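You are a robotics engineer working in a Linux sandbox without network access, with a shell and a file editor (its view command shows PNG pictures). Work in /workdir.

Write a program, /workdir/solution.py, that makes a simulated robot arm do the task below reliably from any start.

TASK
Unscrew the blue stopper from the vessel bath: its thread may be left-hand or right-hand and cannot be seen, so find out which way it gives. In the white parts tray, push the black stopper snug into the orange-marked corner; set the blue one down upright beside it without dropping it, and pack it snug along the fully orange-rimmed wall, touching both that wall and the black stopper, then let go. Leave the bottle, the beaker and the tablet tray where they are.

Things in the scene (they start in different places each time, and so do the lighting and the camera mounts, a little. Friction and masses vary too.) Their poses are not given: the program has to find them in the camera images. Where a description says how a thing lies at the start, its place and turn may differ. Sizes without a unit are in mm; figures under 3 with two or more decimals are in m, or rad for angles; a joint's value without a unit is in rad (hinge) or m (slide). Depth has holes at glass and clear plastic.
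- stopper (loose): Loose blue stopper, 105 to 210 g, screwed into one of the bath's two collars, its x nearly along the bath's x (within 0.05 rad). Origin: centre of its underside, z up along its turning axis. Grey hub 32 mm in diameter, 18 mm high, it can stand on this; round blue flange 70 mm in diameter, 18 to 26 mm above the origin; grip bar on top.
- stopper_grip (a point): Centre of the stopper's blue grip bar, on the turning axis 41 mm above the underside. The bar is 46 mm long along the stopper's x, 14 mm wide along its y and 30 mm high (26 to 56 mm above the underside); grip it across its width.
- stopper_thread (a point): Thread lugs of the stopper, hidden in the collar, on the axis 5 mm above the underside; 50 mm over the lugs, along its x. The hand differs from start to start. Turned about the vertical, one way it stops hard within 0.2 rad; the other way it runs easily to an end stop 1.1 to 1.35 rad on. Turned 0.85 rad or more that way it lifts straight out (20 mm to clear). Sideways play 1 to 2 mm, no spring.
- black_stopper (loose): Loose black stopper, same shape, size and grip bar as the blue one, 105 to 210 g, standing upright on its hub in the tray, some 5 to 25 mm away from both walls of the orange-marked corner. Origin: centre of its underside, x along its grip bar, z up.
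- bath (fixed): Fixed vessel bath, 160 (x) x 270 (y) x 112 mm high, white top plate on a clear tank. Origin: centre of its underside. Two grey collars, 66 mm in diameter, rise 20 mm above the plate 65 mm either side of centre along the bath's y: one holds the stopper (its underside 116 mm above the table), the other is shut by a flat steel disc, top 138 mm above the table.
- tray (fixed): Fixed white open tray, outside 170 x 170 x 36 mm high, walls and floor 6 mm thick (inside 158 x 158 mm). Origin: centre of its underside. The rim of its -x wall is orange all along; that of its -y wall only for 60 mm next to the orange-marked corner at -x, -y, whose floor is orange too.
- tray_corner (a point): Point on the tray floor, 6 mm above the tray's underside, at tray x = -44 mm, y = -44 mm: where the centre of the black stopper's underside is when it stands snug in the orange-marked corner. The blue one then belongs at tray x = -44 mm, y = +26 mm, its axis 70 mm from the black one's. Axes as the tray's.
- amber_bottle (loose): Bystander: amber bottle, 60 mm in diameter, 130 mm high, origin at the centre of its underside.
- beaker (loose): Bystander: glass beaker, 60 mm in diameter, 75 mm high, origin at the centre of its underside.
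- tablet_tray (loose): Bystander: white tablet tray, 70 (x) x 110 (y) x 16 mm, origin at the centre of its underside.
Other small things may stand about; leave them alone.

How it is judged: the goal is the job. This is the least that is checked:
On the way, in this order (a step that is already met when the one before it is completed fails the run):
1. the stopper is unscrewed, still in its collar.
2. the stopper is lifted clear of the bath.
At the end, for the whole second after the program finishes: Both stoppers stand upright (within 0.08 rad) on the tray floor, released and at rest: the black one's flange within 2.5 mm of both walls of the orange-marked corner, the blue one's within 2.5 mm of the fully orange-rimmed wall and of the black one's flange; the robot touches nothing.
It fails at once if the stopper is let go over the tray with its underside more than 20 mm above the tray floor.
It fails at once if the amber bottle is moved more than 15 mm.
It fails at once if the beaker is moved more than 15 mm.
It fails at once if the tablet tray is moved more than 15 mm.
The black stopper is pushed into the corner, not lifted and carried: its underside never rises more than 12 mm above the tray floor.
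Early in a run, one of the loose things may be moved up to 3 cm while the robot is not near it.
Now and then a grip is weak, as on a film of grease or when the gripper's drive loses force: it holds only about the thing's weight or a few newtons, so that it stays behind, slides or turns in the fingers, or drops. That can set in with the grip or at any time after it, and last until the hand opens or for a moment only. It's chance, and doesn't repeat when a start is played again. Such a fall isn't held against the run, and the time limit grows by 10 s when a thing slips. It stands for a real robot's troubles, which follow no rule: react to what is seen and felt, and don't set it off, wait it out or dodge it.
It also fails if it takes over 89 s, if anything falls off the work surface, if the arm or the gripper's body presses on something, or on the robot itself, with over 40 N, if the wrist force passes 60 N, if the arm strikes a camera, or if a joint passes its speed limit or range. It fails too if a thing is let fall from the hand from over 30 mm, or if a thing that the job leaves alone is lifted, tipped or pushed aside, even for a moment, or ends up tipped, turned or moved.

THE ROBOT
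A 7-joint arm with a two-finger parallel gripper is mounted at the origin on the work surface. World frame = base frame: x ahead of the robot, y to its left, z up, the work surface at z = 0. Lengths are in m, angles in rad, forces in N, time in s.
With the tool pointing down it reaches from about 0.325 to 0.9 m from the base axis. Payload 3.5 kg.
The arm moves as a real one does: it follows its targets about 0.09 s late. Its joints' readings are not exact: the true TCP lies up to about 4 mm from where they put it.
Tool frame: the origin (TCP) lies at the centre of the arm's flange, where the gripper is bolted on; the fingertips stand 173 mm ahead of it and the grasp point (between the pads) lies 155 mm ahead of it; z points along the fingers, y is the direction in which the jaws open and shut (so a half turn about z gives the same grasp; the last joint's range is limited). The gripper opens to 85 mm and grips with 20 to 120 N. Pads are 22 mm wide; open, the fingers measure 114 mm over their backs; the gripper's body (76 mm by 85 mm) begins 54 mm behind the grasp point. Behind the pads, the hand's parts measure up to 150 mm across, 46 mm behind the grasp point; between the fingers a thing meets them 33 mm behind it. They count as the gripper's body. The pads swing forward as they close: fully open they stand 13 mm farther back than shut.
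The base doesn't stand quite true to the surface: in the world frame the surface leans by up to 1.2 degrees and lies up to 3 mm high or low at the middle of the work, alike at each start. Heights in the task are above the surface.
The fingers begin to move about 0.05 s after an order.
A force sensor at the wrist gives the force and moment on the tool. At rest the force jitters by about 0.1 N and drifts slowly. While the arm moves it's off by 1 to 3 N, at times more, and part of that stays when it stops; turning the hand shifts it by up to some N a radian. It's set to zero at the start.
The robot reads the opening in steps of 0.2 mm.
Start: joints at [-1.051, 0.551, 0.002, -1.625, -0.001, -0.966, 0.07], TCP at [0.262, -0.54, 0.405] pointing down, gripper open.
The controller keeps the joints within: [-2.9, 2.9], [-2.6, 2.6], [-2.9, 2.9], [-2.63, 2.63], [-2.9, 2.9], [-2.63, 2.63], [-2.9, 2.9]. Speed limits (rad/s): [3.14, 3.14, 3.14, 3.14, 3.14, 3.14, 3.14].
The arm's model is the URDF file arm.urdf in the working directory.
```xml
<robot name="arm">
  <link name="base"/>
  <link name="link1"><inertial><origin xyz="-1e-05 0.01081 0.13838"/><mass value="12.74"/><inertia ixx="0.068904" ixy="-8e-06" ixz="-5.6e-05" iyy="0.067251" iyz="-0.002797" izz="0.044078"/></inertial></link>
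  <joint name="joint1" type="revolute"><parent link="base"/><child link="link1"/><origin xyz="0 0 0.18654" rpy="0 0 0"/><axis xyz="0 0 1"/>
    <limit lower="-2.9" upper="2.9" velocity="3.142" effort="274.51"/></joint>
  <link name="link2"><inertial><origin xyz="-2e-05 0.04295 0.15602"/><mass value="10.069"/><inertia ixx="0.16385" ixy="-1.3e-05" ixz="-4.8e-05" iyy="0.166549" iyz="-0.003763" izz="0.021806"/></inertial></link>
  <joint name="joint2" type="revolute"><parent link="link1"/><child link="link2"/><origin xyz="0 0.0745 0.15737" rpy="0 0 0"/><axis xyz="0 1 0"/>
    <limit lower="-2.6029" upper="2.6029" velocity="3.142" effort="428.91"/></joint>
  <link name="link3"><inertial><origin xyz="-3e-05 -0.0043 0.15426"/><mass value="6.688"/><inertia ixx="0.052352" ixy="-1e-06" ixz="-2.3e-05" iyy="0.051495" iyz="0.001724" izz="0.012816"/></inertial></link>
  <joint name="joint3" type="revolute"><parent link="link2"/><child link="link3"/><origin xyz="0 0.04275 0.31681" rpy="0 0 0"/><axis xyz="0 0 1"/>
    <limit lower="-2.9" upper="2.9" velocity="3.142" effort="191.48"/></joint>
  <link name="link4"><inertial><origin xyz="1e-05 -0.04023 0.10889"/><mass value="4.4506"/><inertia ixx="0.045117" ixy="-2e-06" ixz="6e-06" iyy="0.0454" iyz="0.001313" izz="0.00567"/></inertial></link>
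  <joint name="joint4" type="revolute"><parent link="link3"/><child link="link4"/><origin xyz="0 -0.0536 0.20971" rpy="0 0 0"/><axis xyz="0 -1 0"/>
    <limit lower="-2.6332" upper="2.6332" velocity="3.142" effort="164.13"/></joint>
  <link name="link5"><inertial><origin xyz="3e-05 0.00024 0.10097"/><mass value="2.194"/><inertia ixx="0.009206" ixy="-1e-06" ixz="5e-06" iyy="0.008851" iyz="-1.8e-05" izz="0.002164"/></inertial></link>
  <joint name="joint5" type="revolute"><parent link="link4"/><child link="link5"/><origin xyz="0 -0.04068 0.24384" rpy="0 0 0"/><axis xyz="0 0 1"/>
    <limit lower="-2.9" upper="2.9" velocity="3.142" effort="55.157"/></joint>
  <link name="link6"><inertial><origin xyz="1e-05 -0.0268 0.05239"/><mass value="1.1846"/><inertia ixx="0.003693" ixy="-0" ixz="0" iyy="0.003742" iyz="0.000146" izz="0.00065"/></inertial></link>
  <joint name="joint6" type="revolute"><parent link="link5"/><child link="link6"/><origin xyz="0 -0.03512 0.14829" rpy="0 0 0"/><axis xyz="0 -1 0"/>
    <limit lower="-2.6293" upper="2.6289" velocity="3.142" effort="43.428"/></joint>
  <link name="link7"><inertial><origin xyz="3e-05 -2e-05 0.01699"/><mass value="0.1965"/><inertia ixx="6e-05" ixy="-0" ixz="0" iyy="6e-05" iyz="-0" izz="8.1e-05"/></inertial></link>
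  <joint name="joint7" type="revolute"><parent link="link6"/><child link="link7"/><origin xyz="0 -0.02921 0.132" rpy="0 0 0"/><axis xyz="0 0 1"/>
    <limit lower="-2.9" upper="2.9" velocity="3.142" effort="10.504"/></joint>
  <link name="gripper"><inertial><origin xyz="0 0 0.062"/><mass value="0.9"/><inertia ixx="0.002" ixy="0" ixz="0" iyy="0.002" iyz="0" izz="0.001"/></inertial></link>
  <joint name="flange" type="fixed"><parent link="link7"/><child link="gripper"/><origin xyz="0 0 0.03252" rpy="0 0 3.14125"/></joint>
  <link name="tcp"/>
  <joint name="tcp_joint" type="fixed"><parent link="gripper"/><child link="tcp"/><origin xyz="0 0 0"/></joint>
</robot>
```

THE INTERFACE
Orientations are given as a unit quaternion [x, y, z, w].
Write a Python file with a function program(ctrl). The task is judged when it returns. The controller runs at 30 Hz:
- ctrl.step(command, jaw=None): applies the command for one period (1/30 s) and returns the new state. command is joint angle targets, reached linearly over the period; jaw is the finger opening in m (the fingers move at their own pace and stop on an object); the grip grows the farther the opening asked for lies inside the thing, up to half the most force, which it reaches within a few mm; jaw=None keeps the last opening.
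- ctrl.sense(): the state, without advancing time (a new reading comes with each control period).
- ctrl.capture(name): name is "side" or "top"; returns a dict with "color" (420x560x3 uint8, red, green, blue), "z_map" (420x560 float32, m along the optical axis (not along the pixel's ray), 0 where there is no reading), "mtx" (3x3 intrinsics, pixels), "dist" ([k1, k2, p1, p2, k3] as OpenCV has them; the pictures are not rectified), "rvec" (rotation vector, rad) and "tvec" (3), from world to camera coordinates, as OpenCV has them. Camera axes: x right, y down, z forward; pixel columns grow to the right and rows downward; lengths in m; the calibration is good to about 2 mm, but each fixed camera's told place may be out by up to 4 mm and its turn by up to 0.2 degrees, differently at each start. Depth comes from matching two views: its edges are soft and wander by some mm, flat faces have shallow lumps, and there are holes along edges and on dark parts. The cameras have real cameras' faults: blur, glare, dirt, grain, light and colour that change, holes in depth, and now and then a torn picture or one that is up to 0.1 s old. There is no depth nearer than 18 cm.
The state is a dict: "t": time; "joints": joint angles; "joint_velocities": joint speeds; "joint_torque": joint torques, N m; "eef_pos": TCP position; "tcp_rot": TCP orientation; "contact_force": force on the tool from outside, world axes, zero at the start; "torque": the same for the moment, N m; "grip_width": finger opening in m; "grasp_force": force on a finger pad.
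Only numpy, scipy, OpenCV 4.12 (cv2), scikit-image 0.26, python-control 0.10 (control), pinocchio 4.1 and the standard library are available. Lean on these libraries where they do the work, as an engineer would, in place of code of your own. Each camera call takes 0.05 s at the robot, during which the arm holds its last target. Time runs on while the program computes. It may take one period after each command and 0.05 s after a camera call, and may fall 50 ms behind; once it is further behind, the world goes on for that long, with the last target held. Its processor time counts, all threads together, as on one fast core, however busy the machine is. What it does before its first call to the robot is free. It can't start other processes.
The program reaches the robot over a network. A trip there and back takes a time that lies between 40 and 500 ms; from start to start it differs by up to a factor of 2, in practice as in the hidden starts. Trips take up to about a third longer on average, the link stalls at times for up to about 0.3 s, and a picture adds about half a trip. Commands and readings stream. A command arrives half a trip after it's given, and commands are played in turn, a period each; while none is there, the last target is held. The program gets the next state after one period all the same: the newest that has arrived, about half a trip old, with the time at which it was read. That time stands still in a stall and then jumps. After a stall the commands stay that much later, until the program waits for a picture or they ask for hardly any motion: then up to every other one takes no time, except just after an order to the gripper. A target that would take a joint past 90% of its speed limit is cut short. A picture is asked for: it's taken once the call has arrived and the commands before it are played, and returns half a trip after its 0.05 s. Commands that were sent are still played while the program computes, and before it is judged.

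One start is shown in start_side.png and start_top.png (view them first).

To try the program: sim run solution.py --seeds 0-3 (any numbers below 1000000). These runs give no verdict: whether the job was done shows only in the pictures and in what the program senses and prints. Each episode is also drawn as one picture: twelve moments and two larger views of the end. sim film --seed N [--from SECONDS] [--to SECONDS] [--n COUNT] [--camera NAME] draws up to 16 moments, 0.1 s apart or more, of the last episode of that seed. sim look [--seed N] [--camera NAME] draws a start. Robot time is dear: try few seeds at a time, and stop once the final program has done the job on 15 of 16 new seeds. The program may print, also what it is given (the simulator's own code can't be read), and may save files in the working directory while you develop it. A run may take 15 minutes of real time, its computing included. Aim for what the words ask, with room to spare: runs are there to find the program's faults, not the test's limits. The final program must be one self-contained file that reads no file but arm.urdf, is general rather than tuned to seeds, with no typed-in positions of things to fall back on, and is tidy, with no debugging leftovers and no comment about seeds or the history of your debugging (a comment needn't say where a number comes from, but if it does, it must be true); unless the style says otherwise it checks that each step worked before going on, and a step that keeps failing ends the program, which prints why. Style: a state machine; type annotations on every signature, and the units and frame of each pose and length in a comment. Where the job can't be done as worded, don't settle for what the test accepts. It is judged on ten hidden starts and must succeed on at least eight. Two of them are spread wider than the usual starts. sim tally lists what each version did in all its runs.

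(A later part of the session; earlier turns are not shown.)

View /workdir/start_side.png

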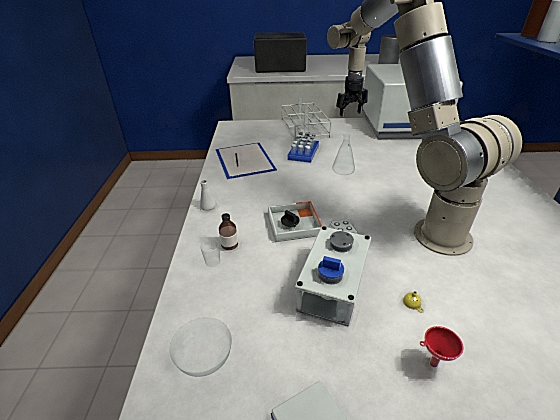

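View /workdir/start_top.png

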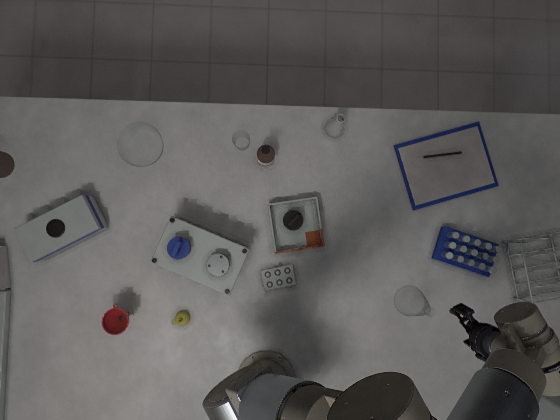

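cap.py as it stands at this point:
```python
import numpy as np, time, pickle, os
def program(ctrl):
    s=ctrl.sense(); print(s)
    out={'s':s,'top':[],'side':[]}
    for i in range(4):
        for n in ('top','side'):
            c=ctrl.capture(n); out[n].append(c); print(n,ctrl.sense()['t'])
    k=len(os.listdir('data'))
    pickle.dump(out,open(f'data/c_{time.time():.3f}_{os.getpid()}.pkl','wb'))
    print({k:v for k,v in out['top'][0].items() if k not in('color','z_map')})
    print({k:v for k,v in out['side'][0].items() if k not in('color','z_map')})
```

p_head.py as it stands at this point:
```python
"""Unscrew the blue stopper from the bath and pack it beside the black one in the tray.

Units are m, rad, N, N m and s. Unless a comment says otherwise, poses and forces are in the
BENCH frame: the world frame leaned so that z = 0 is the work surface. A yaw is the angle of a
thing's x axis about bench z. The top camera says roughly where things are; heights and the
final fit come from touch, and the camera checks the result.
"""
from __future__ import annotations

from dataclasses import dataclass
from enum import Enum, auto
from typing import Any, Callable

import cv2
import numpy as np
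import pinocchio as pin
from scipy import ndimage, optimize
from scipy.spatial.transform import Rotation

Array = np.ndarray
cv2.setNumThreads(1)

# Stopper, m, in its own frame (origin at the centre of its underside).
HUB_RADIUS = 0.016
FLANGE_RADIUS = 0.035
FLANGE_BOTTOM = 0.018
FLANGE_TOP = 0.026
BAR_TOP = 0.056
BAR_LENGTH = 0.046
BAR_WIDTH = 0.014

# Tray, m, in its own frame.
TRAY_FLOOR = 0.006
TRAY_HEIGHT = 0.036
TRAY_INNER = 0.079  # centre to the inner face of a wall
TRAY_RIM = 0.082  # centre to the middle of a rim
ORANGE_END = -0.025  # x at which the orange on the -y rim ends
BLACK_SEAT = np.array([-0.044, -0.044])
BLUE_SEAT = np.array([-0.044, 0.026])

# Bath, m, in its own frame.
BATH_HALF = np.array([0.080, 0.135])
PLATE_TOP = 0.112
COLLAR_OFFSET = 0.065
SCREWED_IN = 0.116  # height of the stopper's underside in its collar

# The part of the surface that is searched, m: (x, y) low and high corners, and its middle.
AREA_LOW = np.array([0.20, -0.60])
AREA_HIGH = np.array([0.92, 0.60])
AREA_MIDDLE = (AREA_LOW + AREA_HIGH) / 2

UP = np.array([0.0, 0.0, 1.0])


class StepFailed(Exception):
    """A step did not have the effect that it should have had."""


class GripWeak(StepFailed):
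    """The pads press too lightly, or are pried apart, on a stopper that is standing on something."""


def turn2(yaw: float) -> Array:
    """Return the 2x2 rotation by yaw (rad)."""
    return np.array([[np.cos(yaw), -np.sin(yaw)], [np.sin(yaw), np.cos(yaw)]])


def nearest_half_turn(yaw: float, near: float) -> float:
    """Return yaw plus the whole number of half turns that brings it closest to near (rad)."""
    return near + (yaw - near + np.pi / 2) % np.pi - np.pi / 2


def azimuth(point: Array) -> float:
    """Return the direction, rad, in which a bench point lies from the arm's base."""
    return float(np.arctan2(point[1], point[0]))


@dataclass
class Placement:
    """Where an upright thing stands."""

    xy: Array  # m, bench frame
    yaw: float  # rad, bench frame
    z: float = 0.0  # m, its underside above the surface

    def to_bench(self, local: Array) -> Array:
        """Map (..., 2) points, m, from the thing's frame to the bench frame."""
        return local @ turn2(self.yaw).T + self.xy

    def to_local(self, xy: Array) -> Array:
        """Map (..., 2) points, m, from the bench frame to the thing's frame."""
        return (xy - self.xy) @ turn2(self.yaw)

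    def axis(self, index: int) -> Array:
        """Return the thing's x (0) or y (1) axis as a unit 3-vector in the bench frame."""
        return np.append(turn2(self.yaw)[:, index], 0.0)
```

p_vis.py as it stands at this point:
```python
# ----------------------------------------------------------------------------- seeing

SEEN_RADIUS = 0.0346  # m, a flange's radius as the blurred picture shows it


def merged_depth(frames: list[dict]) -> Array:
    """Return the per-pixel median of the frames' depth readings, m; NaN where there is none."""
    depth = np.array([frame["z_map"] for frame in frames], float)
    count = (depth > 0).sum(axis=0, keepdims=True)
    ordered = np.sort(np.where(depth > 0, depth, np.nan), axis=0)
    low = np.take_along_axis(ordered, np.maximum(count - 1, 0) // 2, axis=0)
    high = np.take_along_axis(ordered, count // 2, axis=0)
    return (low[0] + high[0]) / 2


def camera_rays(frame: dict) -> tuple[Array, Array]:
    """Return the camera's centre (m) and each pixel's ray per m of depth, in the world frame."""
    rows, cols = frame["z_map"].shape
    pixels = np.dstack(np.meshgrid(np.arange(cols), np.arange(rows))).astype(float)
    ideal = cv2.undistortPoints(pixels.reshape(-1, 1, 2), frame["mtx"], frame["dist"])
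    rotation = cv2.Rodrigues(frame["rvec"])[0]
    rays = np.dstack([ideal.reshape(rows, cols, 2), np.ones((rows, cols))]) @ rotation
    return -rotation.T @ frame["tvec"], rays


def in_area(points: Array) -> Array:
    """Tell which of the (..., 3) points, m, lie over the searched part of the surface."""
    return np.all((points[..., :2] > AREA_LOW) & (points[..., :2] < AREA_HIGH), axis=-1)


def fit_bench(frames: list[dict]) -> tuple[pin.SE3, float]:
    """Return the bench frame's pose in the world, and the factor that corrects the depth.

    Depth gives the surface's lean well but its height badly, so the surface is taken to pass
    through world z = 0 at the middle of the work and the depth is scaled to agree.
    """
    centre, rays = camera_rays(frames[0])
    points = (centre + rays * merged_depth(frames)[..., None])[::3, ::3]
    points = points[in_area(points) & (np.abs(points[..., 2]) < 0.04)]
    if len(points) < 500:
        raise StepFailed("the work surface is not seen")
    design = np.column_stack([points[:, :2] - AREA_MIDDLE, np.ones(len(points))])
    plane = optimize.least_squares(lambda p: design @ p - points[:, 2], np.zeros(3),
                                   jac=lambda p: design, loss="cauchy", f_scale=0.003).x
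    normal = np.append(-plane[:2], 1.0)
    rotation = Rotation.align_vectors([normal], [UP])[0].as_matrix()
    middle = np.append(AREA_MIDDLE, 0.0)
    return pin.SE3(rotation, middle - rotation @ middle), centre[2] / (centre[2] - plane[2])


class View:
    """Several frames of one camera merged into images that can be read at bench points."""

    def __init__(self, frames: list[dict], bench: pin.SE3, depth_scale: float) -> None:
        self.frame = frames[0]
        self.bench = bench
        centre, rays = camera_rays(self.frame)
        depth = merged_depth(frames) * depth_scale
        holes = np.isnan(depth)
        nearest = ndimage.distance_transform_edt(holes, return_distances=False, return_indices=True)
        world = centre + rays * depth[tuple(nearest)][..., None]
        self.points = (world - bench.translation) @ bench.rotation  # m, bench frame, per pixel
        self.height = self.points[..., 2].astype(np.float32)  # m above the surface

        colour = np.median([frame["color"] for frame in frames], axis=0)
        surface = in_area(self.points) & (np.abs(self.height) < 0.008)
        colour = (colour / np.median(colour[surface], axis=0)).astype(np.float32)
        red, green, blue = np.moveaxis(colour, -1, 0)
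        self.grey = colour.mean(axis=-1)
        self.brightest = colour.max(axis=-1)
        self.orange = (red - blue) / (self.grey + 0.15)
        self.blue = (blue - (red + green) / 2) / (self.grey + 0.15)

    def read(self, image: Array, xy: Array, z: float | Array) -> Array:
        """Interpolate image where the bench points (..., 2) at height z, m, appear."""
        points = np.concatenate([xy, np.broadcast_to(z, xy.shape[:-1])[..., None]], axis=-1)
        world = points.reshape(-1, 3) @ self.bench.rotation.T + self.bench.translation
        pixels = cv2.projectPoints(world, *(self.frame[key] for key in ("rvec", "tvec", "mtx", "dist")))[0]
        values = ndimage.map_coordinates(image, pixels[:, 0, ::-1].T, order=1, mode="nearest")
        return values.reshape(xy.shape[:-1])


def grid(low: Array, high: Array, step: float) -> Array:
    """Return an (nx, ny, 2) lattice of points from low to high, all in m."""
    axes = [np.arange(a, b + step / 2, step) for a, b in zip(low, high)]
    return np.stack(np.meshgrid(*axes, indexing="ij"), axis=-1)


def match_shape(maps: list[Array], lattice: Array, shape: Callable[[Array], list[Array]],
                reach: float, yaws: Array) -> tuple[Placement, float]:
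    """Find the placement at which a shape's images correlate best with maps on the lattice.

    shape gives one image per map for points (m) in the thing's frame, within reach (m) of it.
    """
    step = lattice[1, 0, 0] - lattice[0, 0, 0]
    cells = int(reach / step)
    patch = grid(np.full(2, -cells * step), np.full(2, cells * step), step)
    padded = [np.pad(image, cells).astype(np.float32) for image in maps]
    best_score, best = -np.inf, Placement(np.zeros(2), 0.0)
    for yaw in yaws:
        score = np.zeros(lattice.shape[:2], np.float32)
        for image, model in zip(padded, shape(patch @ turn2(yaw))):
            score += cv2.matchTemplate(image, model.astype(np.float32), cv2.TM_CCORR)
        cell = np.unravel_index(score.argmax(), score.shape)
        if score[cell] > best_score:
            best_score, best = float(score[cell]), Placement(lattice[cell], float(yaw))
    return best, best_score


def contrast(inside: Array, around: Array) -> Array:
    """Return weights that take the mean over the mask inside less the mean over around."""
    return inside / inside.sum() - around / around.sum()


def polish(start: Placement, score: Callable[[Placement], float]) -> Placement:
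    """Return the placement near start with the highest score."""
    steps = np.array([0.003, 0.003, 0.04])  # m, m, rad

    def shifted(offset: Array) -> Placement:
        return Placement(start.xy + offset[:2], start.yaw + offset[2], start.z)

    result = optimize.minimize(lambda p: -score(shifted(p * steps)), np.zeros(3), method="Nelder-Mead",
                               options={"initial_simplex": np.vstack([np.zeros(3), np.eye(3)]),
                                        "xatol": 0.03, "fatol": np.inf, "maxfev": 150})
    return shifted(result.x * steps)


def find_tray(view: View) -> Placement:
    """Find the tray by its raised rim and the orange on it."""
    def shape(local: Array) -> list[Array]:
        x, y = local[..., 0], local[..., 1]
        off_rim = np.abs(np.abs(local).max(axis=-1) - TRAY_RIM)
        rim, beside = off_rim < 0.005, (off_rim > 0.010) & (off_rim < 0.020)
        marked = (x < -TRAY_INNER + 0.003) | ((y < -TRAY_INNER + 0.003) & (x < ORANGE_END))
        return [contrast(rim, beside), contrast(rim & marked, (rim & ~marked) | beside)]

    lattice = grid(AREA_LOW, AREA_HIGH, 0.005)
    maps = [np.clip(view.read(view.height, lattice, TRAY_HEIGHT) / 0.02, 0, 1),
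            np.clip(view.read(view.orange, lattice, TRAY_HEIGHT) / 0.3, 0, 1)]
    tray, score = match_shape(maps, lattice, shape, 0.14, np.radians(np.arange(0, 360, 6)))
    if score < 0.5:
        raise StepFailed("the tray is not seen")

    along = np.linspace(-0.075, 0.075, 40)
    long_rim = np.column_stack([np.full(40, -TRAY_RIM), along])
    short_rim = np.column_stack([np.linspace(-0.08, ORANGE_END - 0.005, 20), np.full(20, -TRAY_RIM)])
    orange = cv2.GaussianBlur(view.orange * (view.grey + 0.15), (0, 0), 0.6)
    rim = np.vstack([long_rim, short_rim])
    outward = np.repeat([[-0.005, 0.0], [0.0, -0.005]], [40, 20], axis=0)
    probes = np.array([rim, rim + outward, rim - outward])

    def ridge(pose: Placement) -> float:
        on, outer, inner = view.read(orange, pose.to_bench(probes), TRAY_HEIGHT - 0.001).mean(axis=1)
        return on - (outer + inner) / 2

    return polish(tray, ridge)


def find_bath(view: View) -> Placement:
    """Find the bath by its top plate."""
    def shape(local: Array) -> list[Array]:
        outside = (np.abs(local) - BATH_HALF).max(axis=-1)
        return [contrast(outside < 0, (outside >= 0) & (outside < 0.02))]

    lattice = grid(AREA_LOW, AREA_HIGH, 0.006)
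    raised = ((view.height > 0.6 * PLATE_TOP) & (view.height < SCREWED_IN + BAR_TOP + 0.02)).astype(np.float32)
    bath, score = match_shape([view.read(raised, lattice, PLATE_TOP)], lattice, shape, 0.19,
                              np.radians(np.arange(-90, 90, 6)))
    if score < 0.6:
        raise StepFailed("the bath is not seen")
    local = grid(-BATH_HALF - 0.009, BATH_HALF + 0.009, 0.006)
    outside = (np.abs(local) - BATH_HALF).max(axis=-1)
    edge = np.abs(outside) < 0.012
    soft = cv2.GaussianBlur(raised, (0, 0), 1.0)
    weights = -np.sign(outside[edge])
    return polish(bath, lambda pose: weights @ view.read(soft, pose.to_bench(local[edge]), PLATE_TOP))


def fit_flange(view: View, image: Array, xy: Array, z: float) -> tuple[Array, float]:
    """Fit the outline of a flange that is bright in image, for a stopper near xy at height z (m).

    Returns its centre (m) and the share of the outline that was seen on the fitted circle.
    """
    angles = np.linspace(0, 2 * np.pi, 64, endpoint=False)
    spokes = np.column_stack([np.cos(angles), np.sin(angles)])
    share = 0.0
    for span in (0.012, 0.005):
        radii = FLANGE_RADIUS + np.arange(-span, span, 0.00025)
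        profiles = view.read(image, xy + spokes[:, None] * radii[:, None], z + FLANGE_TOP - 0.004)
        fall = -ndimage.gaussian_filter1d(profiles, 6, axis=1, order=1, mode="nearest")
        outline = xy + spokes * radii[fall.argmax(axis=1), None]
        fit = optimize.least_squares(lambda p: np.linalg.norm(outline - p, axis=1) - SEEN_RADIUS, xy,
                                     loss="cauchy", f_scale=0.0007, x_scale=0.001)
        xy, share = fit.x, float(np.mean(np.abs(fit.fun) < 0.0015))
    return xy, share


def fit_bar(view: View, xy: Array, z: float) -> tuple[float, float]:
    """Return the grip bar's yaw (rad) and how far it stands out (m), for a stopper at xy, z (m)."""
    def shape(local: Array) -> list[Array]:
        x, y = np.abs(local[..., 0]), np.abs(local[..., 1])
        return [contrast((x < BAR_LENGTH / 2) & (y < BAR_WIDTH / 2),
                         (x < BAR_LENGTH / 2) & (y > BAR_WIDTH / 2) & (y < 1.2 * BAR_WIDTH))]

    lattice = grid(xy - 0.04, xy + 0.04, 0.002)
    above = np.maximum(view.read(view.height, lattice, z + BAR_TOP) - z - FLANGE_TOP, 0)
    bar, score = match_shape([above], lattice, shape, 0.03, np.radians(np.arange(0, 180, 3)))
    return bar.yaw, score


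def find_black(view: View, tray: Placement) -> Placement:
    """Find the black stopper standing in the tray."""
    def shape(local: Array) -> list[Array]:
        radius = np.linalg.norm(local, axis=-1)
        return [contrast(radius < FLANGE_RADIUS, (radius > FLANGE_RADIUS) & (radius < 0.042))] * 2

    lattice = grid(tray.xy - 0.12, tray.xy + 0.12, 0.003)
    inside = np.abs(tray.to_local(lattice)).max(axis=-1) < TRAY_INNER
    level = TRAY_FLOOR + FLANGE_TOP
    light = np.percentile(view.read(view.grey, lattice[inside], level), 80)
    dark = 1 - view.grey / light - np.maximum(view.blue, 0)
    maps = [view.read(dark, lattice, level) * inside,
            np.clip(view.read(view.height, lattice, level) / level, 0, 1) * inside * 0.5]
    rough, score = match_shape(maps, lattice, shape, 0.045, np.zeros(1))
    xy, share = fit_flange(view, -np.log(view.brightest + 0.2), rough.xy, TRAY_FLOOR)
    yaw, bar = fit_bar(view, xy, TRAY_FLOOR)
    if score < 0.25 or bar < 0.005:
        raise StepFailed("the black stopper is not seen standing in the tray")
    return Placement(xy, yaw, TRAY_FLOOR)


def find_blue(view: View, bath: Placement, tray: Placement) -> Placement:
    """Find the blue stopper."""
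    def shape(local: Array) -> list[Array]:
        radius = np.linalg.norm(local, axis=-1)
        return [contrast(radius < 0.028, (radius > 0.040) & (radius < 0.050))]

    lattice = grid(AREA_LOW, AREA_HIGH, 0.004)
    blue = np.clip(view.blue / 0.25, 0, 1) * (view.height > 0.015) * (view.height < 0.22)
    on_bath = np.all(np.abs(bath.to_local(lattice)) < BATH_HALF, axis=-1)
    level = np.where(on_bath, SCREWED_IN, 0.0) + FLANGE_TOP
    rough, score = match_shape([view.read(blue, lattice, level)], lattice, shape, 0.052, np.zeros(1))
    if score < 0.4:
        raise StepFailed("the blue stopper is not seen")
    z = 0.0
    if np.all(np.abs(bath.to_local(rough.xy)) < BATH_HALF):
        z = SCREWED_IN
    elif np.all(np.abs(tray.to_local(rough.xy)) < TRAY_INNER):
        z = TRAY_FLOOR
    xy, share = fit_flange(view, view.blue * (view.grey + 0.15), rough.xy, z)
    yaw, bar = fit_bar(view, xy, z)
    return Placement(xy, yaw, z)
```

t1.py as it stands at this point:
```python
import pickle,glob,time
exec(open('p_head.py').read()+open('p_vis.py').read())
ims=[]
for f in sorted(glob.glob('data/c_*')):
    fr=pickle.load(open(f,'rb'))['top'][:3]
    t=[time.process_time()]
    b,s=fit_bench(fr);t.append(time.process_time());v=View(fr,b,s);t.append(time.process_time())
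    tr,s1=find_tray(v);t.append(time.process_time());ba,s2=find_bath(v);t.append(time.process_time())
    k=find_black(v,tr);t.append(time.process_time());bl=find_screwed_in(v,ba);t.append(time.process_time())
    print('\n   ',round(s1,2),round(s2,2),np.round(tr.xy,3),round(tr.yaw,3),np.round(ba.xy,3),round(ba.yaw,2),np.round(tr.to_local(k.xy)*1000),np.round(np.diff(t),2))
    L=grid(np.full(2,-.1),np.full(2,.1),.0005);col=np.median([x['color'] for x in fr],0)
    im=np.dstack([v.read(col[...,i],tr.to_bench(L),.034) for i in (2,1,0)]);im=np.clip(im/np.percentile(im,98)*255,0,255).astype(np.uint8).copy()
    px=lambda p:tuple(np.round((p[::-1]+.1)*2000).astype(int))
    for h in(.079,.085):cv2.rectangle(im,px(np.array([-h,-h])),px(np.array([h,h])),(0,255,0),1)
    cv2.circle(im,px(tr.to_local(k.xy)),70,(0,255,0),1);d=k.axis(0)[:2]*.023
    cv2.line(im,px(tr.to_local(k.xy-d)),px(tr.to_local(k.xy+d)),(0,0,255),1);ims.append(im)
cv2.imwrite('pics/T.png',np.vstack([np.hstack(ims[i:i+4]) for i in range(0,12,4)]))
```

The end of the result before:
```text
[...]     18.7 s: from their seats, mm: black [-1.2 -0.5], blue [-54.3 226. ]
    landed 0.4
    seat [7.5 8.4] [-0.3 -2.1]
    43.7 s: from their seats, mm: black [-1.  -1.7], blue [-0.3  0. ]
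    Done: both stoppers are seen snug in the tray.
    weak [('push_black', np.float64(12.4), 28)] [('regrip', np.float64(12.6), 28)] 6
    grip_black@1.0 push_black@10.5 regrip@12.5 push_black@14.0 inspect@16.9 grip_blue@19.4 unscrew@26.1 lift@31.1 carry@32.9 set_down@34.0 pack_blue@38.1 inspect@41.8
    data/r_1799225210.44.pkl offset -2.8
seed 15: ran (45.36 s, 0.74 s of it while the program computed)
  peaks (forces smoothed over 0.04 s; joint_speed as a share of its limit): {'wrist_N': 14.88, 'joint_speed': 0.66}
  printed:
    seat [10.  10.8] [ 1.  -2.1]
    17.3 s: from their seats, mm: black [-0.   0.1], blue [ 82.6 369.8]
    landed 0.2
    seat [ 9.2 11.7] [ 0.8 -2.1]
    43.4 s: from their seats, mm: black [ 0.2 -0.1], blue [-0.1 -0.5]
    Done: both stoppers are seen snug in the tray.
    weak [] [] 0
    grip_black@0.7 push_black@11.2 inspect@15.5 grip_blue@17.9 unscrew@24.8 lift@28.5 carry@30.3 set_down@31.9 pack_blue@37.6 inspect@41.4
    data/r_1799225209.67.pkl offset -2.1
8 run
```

```bash
cd /workdir; cat > cap.py <<'E'
import time, pickle, os
def program(ctrl):
    pickle.dump({'top':[ctrl.capture('top') for i in range(3)]},open(f'data/c_{time.time():.3f}_{os.getpid()}.pkl','wb'))
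E
sim run cap.py --seeds 100-131 | tail -1
python3 - <<'E'
s=open('p_head.py').read()
s=s.replace('from dataclasses import dataclass','from dataclasses import dataclass, field')
s=s.replace('''    """Where an upright thing stands."""''','''    """Where a thing stands."""''')
s=s.replace('''its underside above the surface
''','''its underside above the surface
    lean: Array = field(default_factory=lambda: np.zeros(2))  # bench x and y of its unit z axis

    @property
    def tilt(self) -> float:
        """The angle, rad, by which it is off upright."""
        return float(np.arcsin(np.linalg.norm(self.lean)))
''')
open('p_head.py','w').write(s)
s=open('p_vis.py').read()
i=s.index('def find_blue')
s=s[:i]+'''def fit_leaning(points: Array, tilts: tuple[float, ...]) -> Placement:
    """Fit the flange and bar to (n, 3) bench points (m), starting from each of tilts (rad) all round."""
    def box(excess: Array) -> Array:
        return np.linalg.norm(np.maximum(excess, 0), axis=1) + np.minimum(excess.max(axis=1), 0)

    def attitude(p: Array) -> Array:
        return cv2.Rodrigues(np.array([p[3], p[4], 0.0]))[0] @ cv2.Rodrigues(p[5] * UP)[0]

    def distances(p: Array) -> Array:
        local = (points - p[:3]) @ attitude(p)  # from the middle of the flange's top
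        flange = np.column_stack([np.hypot(local[:, 0], local[:, 1]) - FLANGE_RADIUS,
                                  np.abs(local[:, 2] + FLANGE_THICKNESS / 2) - FLANGE_THICKNESS / 2])
        half_bar = np.array([BAR_LENGTH, BAR_WIDTH, BAR_TOP - FLANGE_TOP]) / 2
        return np.minimum(box(flange), box(np.abs(local - half_bar[2] * UP) - half_bar))

    middle = points.mean(axis=0) - 0.006 * UP
    starts = [np.append(middle, [tilt * np.cos(side), tilt * np.sin(side), spin])
              for tilt in tilts for side in np.arange(0, 2 * np.pi, np.pi / 2 if tilt else 2 * np.pi)
              for spin in np.arange(3) * np.pi / 3]
    fits = [optimize.least_squares(distances, start, loss="soft_l1", f_scale=0.002, max_nfev=20, ftol=1e-3,
                                   x_scale=[0.002] * 3 + [0.1] * 3) for start in starts]
    best = min(fits, key=lambda fit: fit.cost)
    rotation = attitude(best.x)
    origin = best.x[:3] - FLANGE_TOP * rotation[:, 2]
    DBG['cost']=np.abs(best.fun).mean()*1000
    if rotation[2, 2] < np.cos(1.1):
        raise StepFailed("the blue stopper has fallen right over")
    return Placement(origin[:2], float(np.arctan2(rotation[1, 0], rotation[0, 0])), origin[2], rotation[:2, 2])


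def support_height(xy: Array, bath: Placement, tray: Placement) -> float:
    """Return the height, m, at which a stopper at xy (m) would have its underside."""
    if in_collar(xy, bath):
        return SCREWED_IN
    if np.all(np.abs(bath.to_local(xy)) < BATH_HALF):
        return PLATE_TOP
    return TRAY_FLOOR if np.all(np.abs(tray.to_local(xy)) < TRAY_INNER) else 0.0


def in_collar(xy: Array, bath: Placement) -> bool:
    """Tell whether xy (m) is on the axis of one of the bath's collars."""
    return bool(np.linalg.norm(np.abs(bath.to_local(xy)) - [0, COLLAR_OFFSET]) < 0.009)


def blue_clutter(view: View) -> Array:
    """Mask the pixels of other blue things, from a view in which the stopper is still on the bath."""
    blue = ndimage.binary_opening((view.blue > 0.15) & (view.height < 0.8 * PLATE_TOP))
    return ndimage.binary_dilation(blue, iterations=2) & (view.height < 0.8 * PLATE_TOP)


def find_blue(view: View, clutter: Array, bath: Placement, tray: Placement) -> Placement:
    """Find the blue stopper, in its collar or wherever it has come to rest."""
    blue = np.clip(view.blue, 0, 0.4) * (~clutter & in_area(view.points) & (view.height < 0.22))
    density = cv2.GaussianBlur(blue.astype(np.float32), (0, 0), 5.0)
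    peak = np.unravel_index(density.argmax(), density.shape)
    DBG['dens']=density[peak];DBG['next']=density[np.linalg.norm(view.points-view.points[peak],axis=-1)>.09].max()
    if density[peak] < 0.08:
        raise StepFailed("the blue stopper is not seen")
    near = np.linalg.norm(view.points - view.points[peak], axis=-1) < 0.07
    points = view.points[ndimage.binary_erosion(near & (blue > 0.4 * density[peak]))]
    if len(points) < 60:
        raise StepFailed("too little of the blue stopper is seen")

    rough = fit_leaning(points, (0.0,))
    z = support_height(rough.xy, bath, tray)
    DBG['dz']=(rough.z-z)*1000;DBG['tilt']=rough.tilt;DBG['n']=len(points)
    if abs(rough.z - z) > 0.009:
        z = rough.z
    xy, share = fit_flange(view, view.blue * (view.grey + 0.15), rough.xy + FLANGE_TOP * rough.lean, z)
    yaw, bar = fit_bar(view, xy, z)
    DBG['share']=share;DBG['bar']=bar*1000;DBG['dxy']=np.linalg.norm(xy-rough.xy)*1000
    if share > 0.7 and bar > 0.006 and rough.tilt < 0.2:
        return Placement(xy, yaw, z)
    return fit_leaning(points, (0.0, 0.7))


DBG={}
'''
s=s.replace('''    if score < 0.25 or bar''','''    DBG.update(kscore=score,kshare=share,kbar=bar*1000)
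    if score < 0.25 or bar''').replace('''    if score < 0.5:''','''    DBG['tray']=score
    if score < 0.5:''').replace('''    if score < 0.6:''','''    DBG['bath']=score
    if score < 0.6:''')
open('p_vis.py','w').write(s)
s=open('p_head.py').read().replace('FLANGE_BOTTOM = 0.018','FLANGE_THICKNESS = 0.008').replace('HUB_RADIUS = 0.016\n','')
open('p_head.py','w').write(s)
E
cat > t1.py <<'E'
import pickle,glob,time
exec(open('p_head.py').read()+open('p_vis.py').read())
rows=[];ims=[]
def one(v,cl,ba,tr):
    k=find_black(v,tr);t=time.process_time();bl=find_blue(v,cl,ba,tr);DBG['t']=time.process_time()-t;DBG['out_tilt']=bl.tilt;DBG['z']=bl.z*1000
    rows.append(dict(DBG));return k,bl
for f in sorted(glob.glob('data/c_*'))+sorted(glob.glob('data/r_*')+glob.glob('old/r_*')):
    d=pickle.load(open(f,'rb'));C=d['top'][:3] if 'c_' in f else [c[2] for c in d[1]]
    b,s=fit_bench(C[:3]);v=View(C[:3],b,s);tr=find_tray(v);ba=find_bath(v);cl=blue_clutter(v)
    DBG.update(tx=tr.xy[0],ty=tr.xy[1],tyaw=(tr.yaw+3.14)%6.283-3.14,bx=ba.xy[0],by=ba.xy[1],byaw=ba.yaw)
    k,bl=one(v,cl,ba,tr)
    if 'c_' in f:
        L=grid(np.full(2,-.1),np.full(2,.1),.001);col=np.median([x['color'] for x in C],0)
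        im=np.dstack([v.read(col[...,i],tr.to_bench(L),.034) for i in (2,1,0)]);im=np.clip(im,0,255).astype(np.uint8).copy()
        px=lambda p:tuple(np.round((p[::-1]+.1)*1000).astype(int))
        cv2.rectangle(im,px(np.array([-.085,-.085])),px(np.array([.085,.085])),(0,255,0),1)
        cv2.circle(im,px(tr.to_local(k.xy)),35,(0,255,0),1);dd=k.axis(0)[:2]*.023
        cv2.line(im,px(tr.to_local(k.xy-dd)),px(tr.to_local(k.xy+dd)),(0,0,255),1);ims.append(im)
    else:
        k2=find_black(View(C[3:6],b,s),tr);print(f,'moved',np.round((k2.xy-k.xy)*1000,1))
        one(View(C[-3:],b,s),cl,ba,tr)
for key in rows[0]: print(key,np.round(np.percentile([r[key] for r in rows],[0,5,50,95,100]),2))
ims=ims[12:44];cv2.imwrite('pics/T.png',np.vstack([np.hstack(ims[i:i+8]) for i in range(0,32,8)]))
E
python3 t1.py
```

View /workdir/pics/T.png

```text
32 run
data/r_1799225126.68.pkl moved [-0.   0.2]
data/r_1799225127.04.pkl moved [-0.  0.]
data/r_1799225128.16.pkl moved [0.1 0. ]
data/r_1799225130.94.pkl moved [ 0.  -0.1]
data/r_1799225206.78.pkl moved [0. 0.]
data/r_1799225209.67.pkl moved [-0.1  0. ]
data/r_1799225210.44.pkl moved [-0.  0.]
data/r_1799225210.99.pkl moved [ 0.  -0.3]
old/r_1799224628.24.pkl moved [0.2 0.1]
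old/r_1799224632.77.pkl moved [ 0.1 -0.1]
old/r_1799224647.43.pkl moved [-0. -0.]
old/r_1799224650.79.pkl moved [-0.   0.1]
old/r_1799224983.26.pkl moved [0. 0.]
old/r_1799224983.36.pkl moved [-0.   0.1]
old/r_1799224983.56.pkl moved [-0.1 -0. ]
old/r_1799224986.16.pkl moved [0.1 0.1]
tray [1.18 1.25 1.39 1.47 1.52]
bath [0.89 0.89 0.92 0.94 0.95]
tx [0.46 0.5  0.59 0.67 0.68]
ty [-0.35 -0.33 -0.24 -0.1  -0.1 ]
tyaw [-0.29 -0.27  0.05  0.28  0.3 ]
bx [0.44 0.45 0.54 0.65 0.67]
by [0.02 0.04 0.15 0.25 0.26]
byaw [-0.39 -0.38 -0.13  0.35  0.38]
kscore [0.37 0.47 0.69 0.8  0.83]
kshare [0.47 0.56 0.98 1.   1.  ]
kbar [11.15 12.   13.53 14.99 16.26]
dens [0.23 0.29 0.37 0.37 0.37]
next [0.02 0.03 0.04 0.08 0.08]
cost [1.97 2.03 2.29 2.45 2.61]
dz [-2.73 -2.19 -0.21  4.03  7.35]
tilt [0.01 0.02 0.08 0.2  0.32]
n [268.   280.   337.   359.25 365.  ]
share [0.89 0.95 1.   1.   1.  ]
bar [11.24 12.43 14.78 16.29 16.72]
dxy [ 0.76  1.36  4.39  7.85 10.51]
t [0.12 0.13 0.16 0.34 1.04]
out_tilt [0.   0.   0.   0.05 0.32]
z [  4.95   6.   116.   116.   119.35]
```

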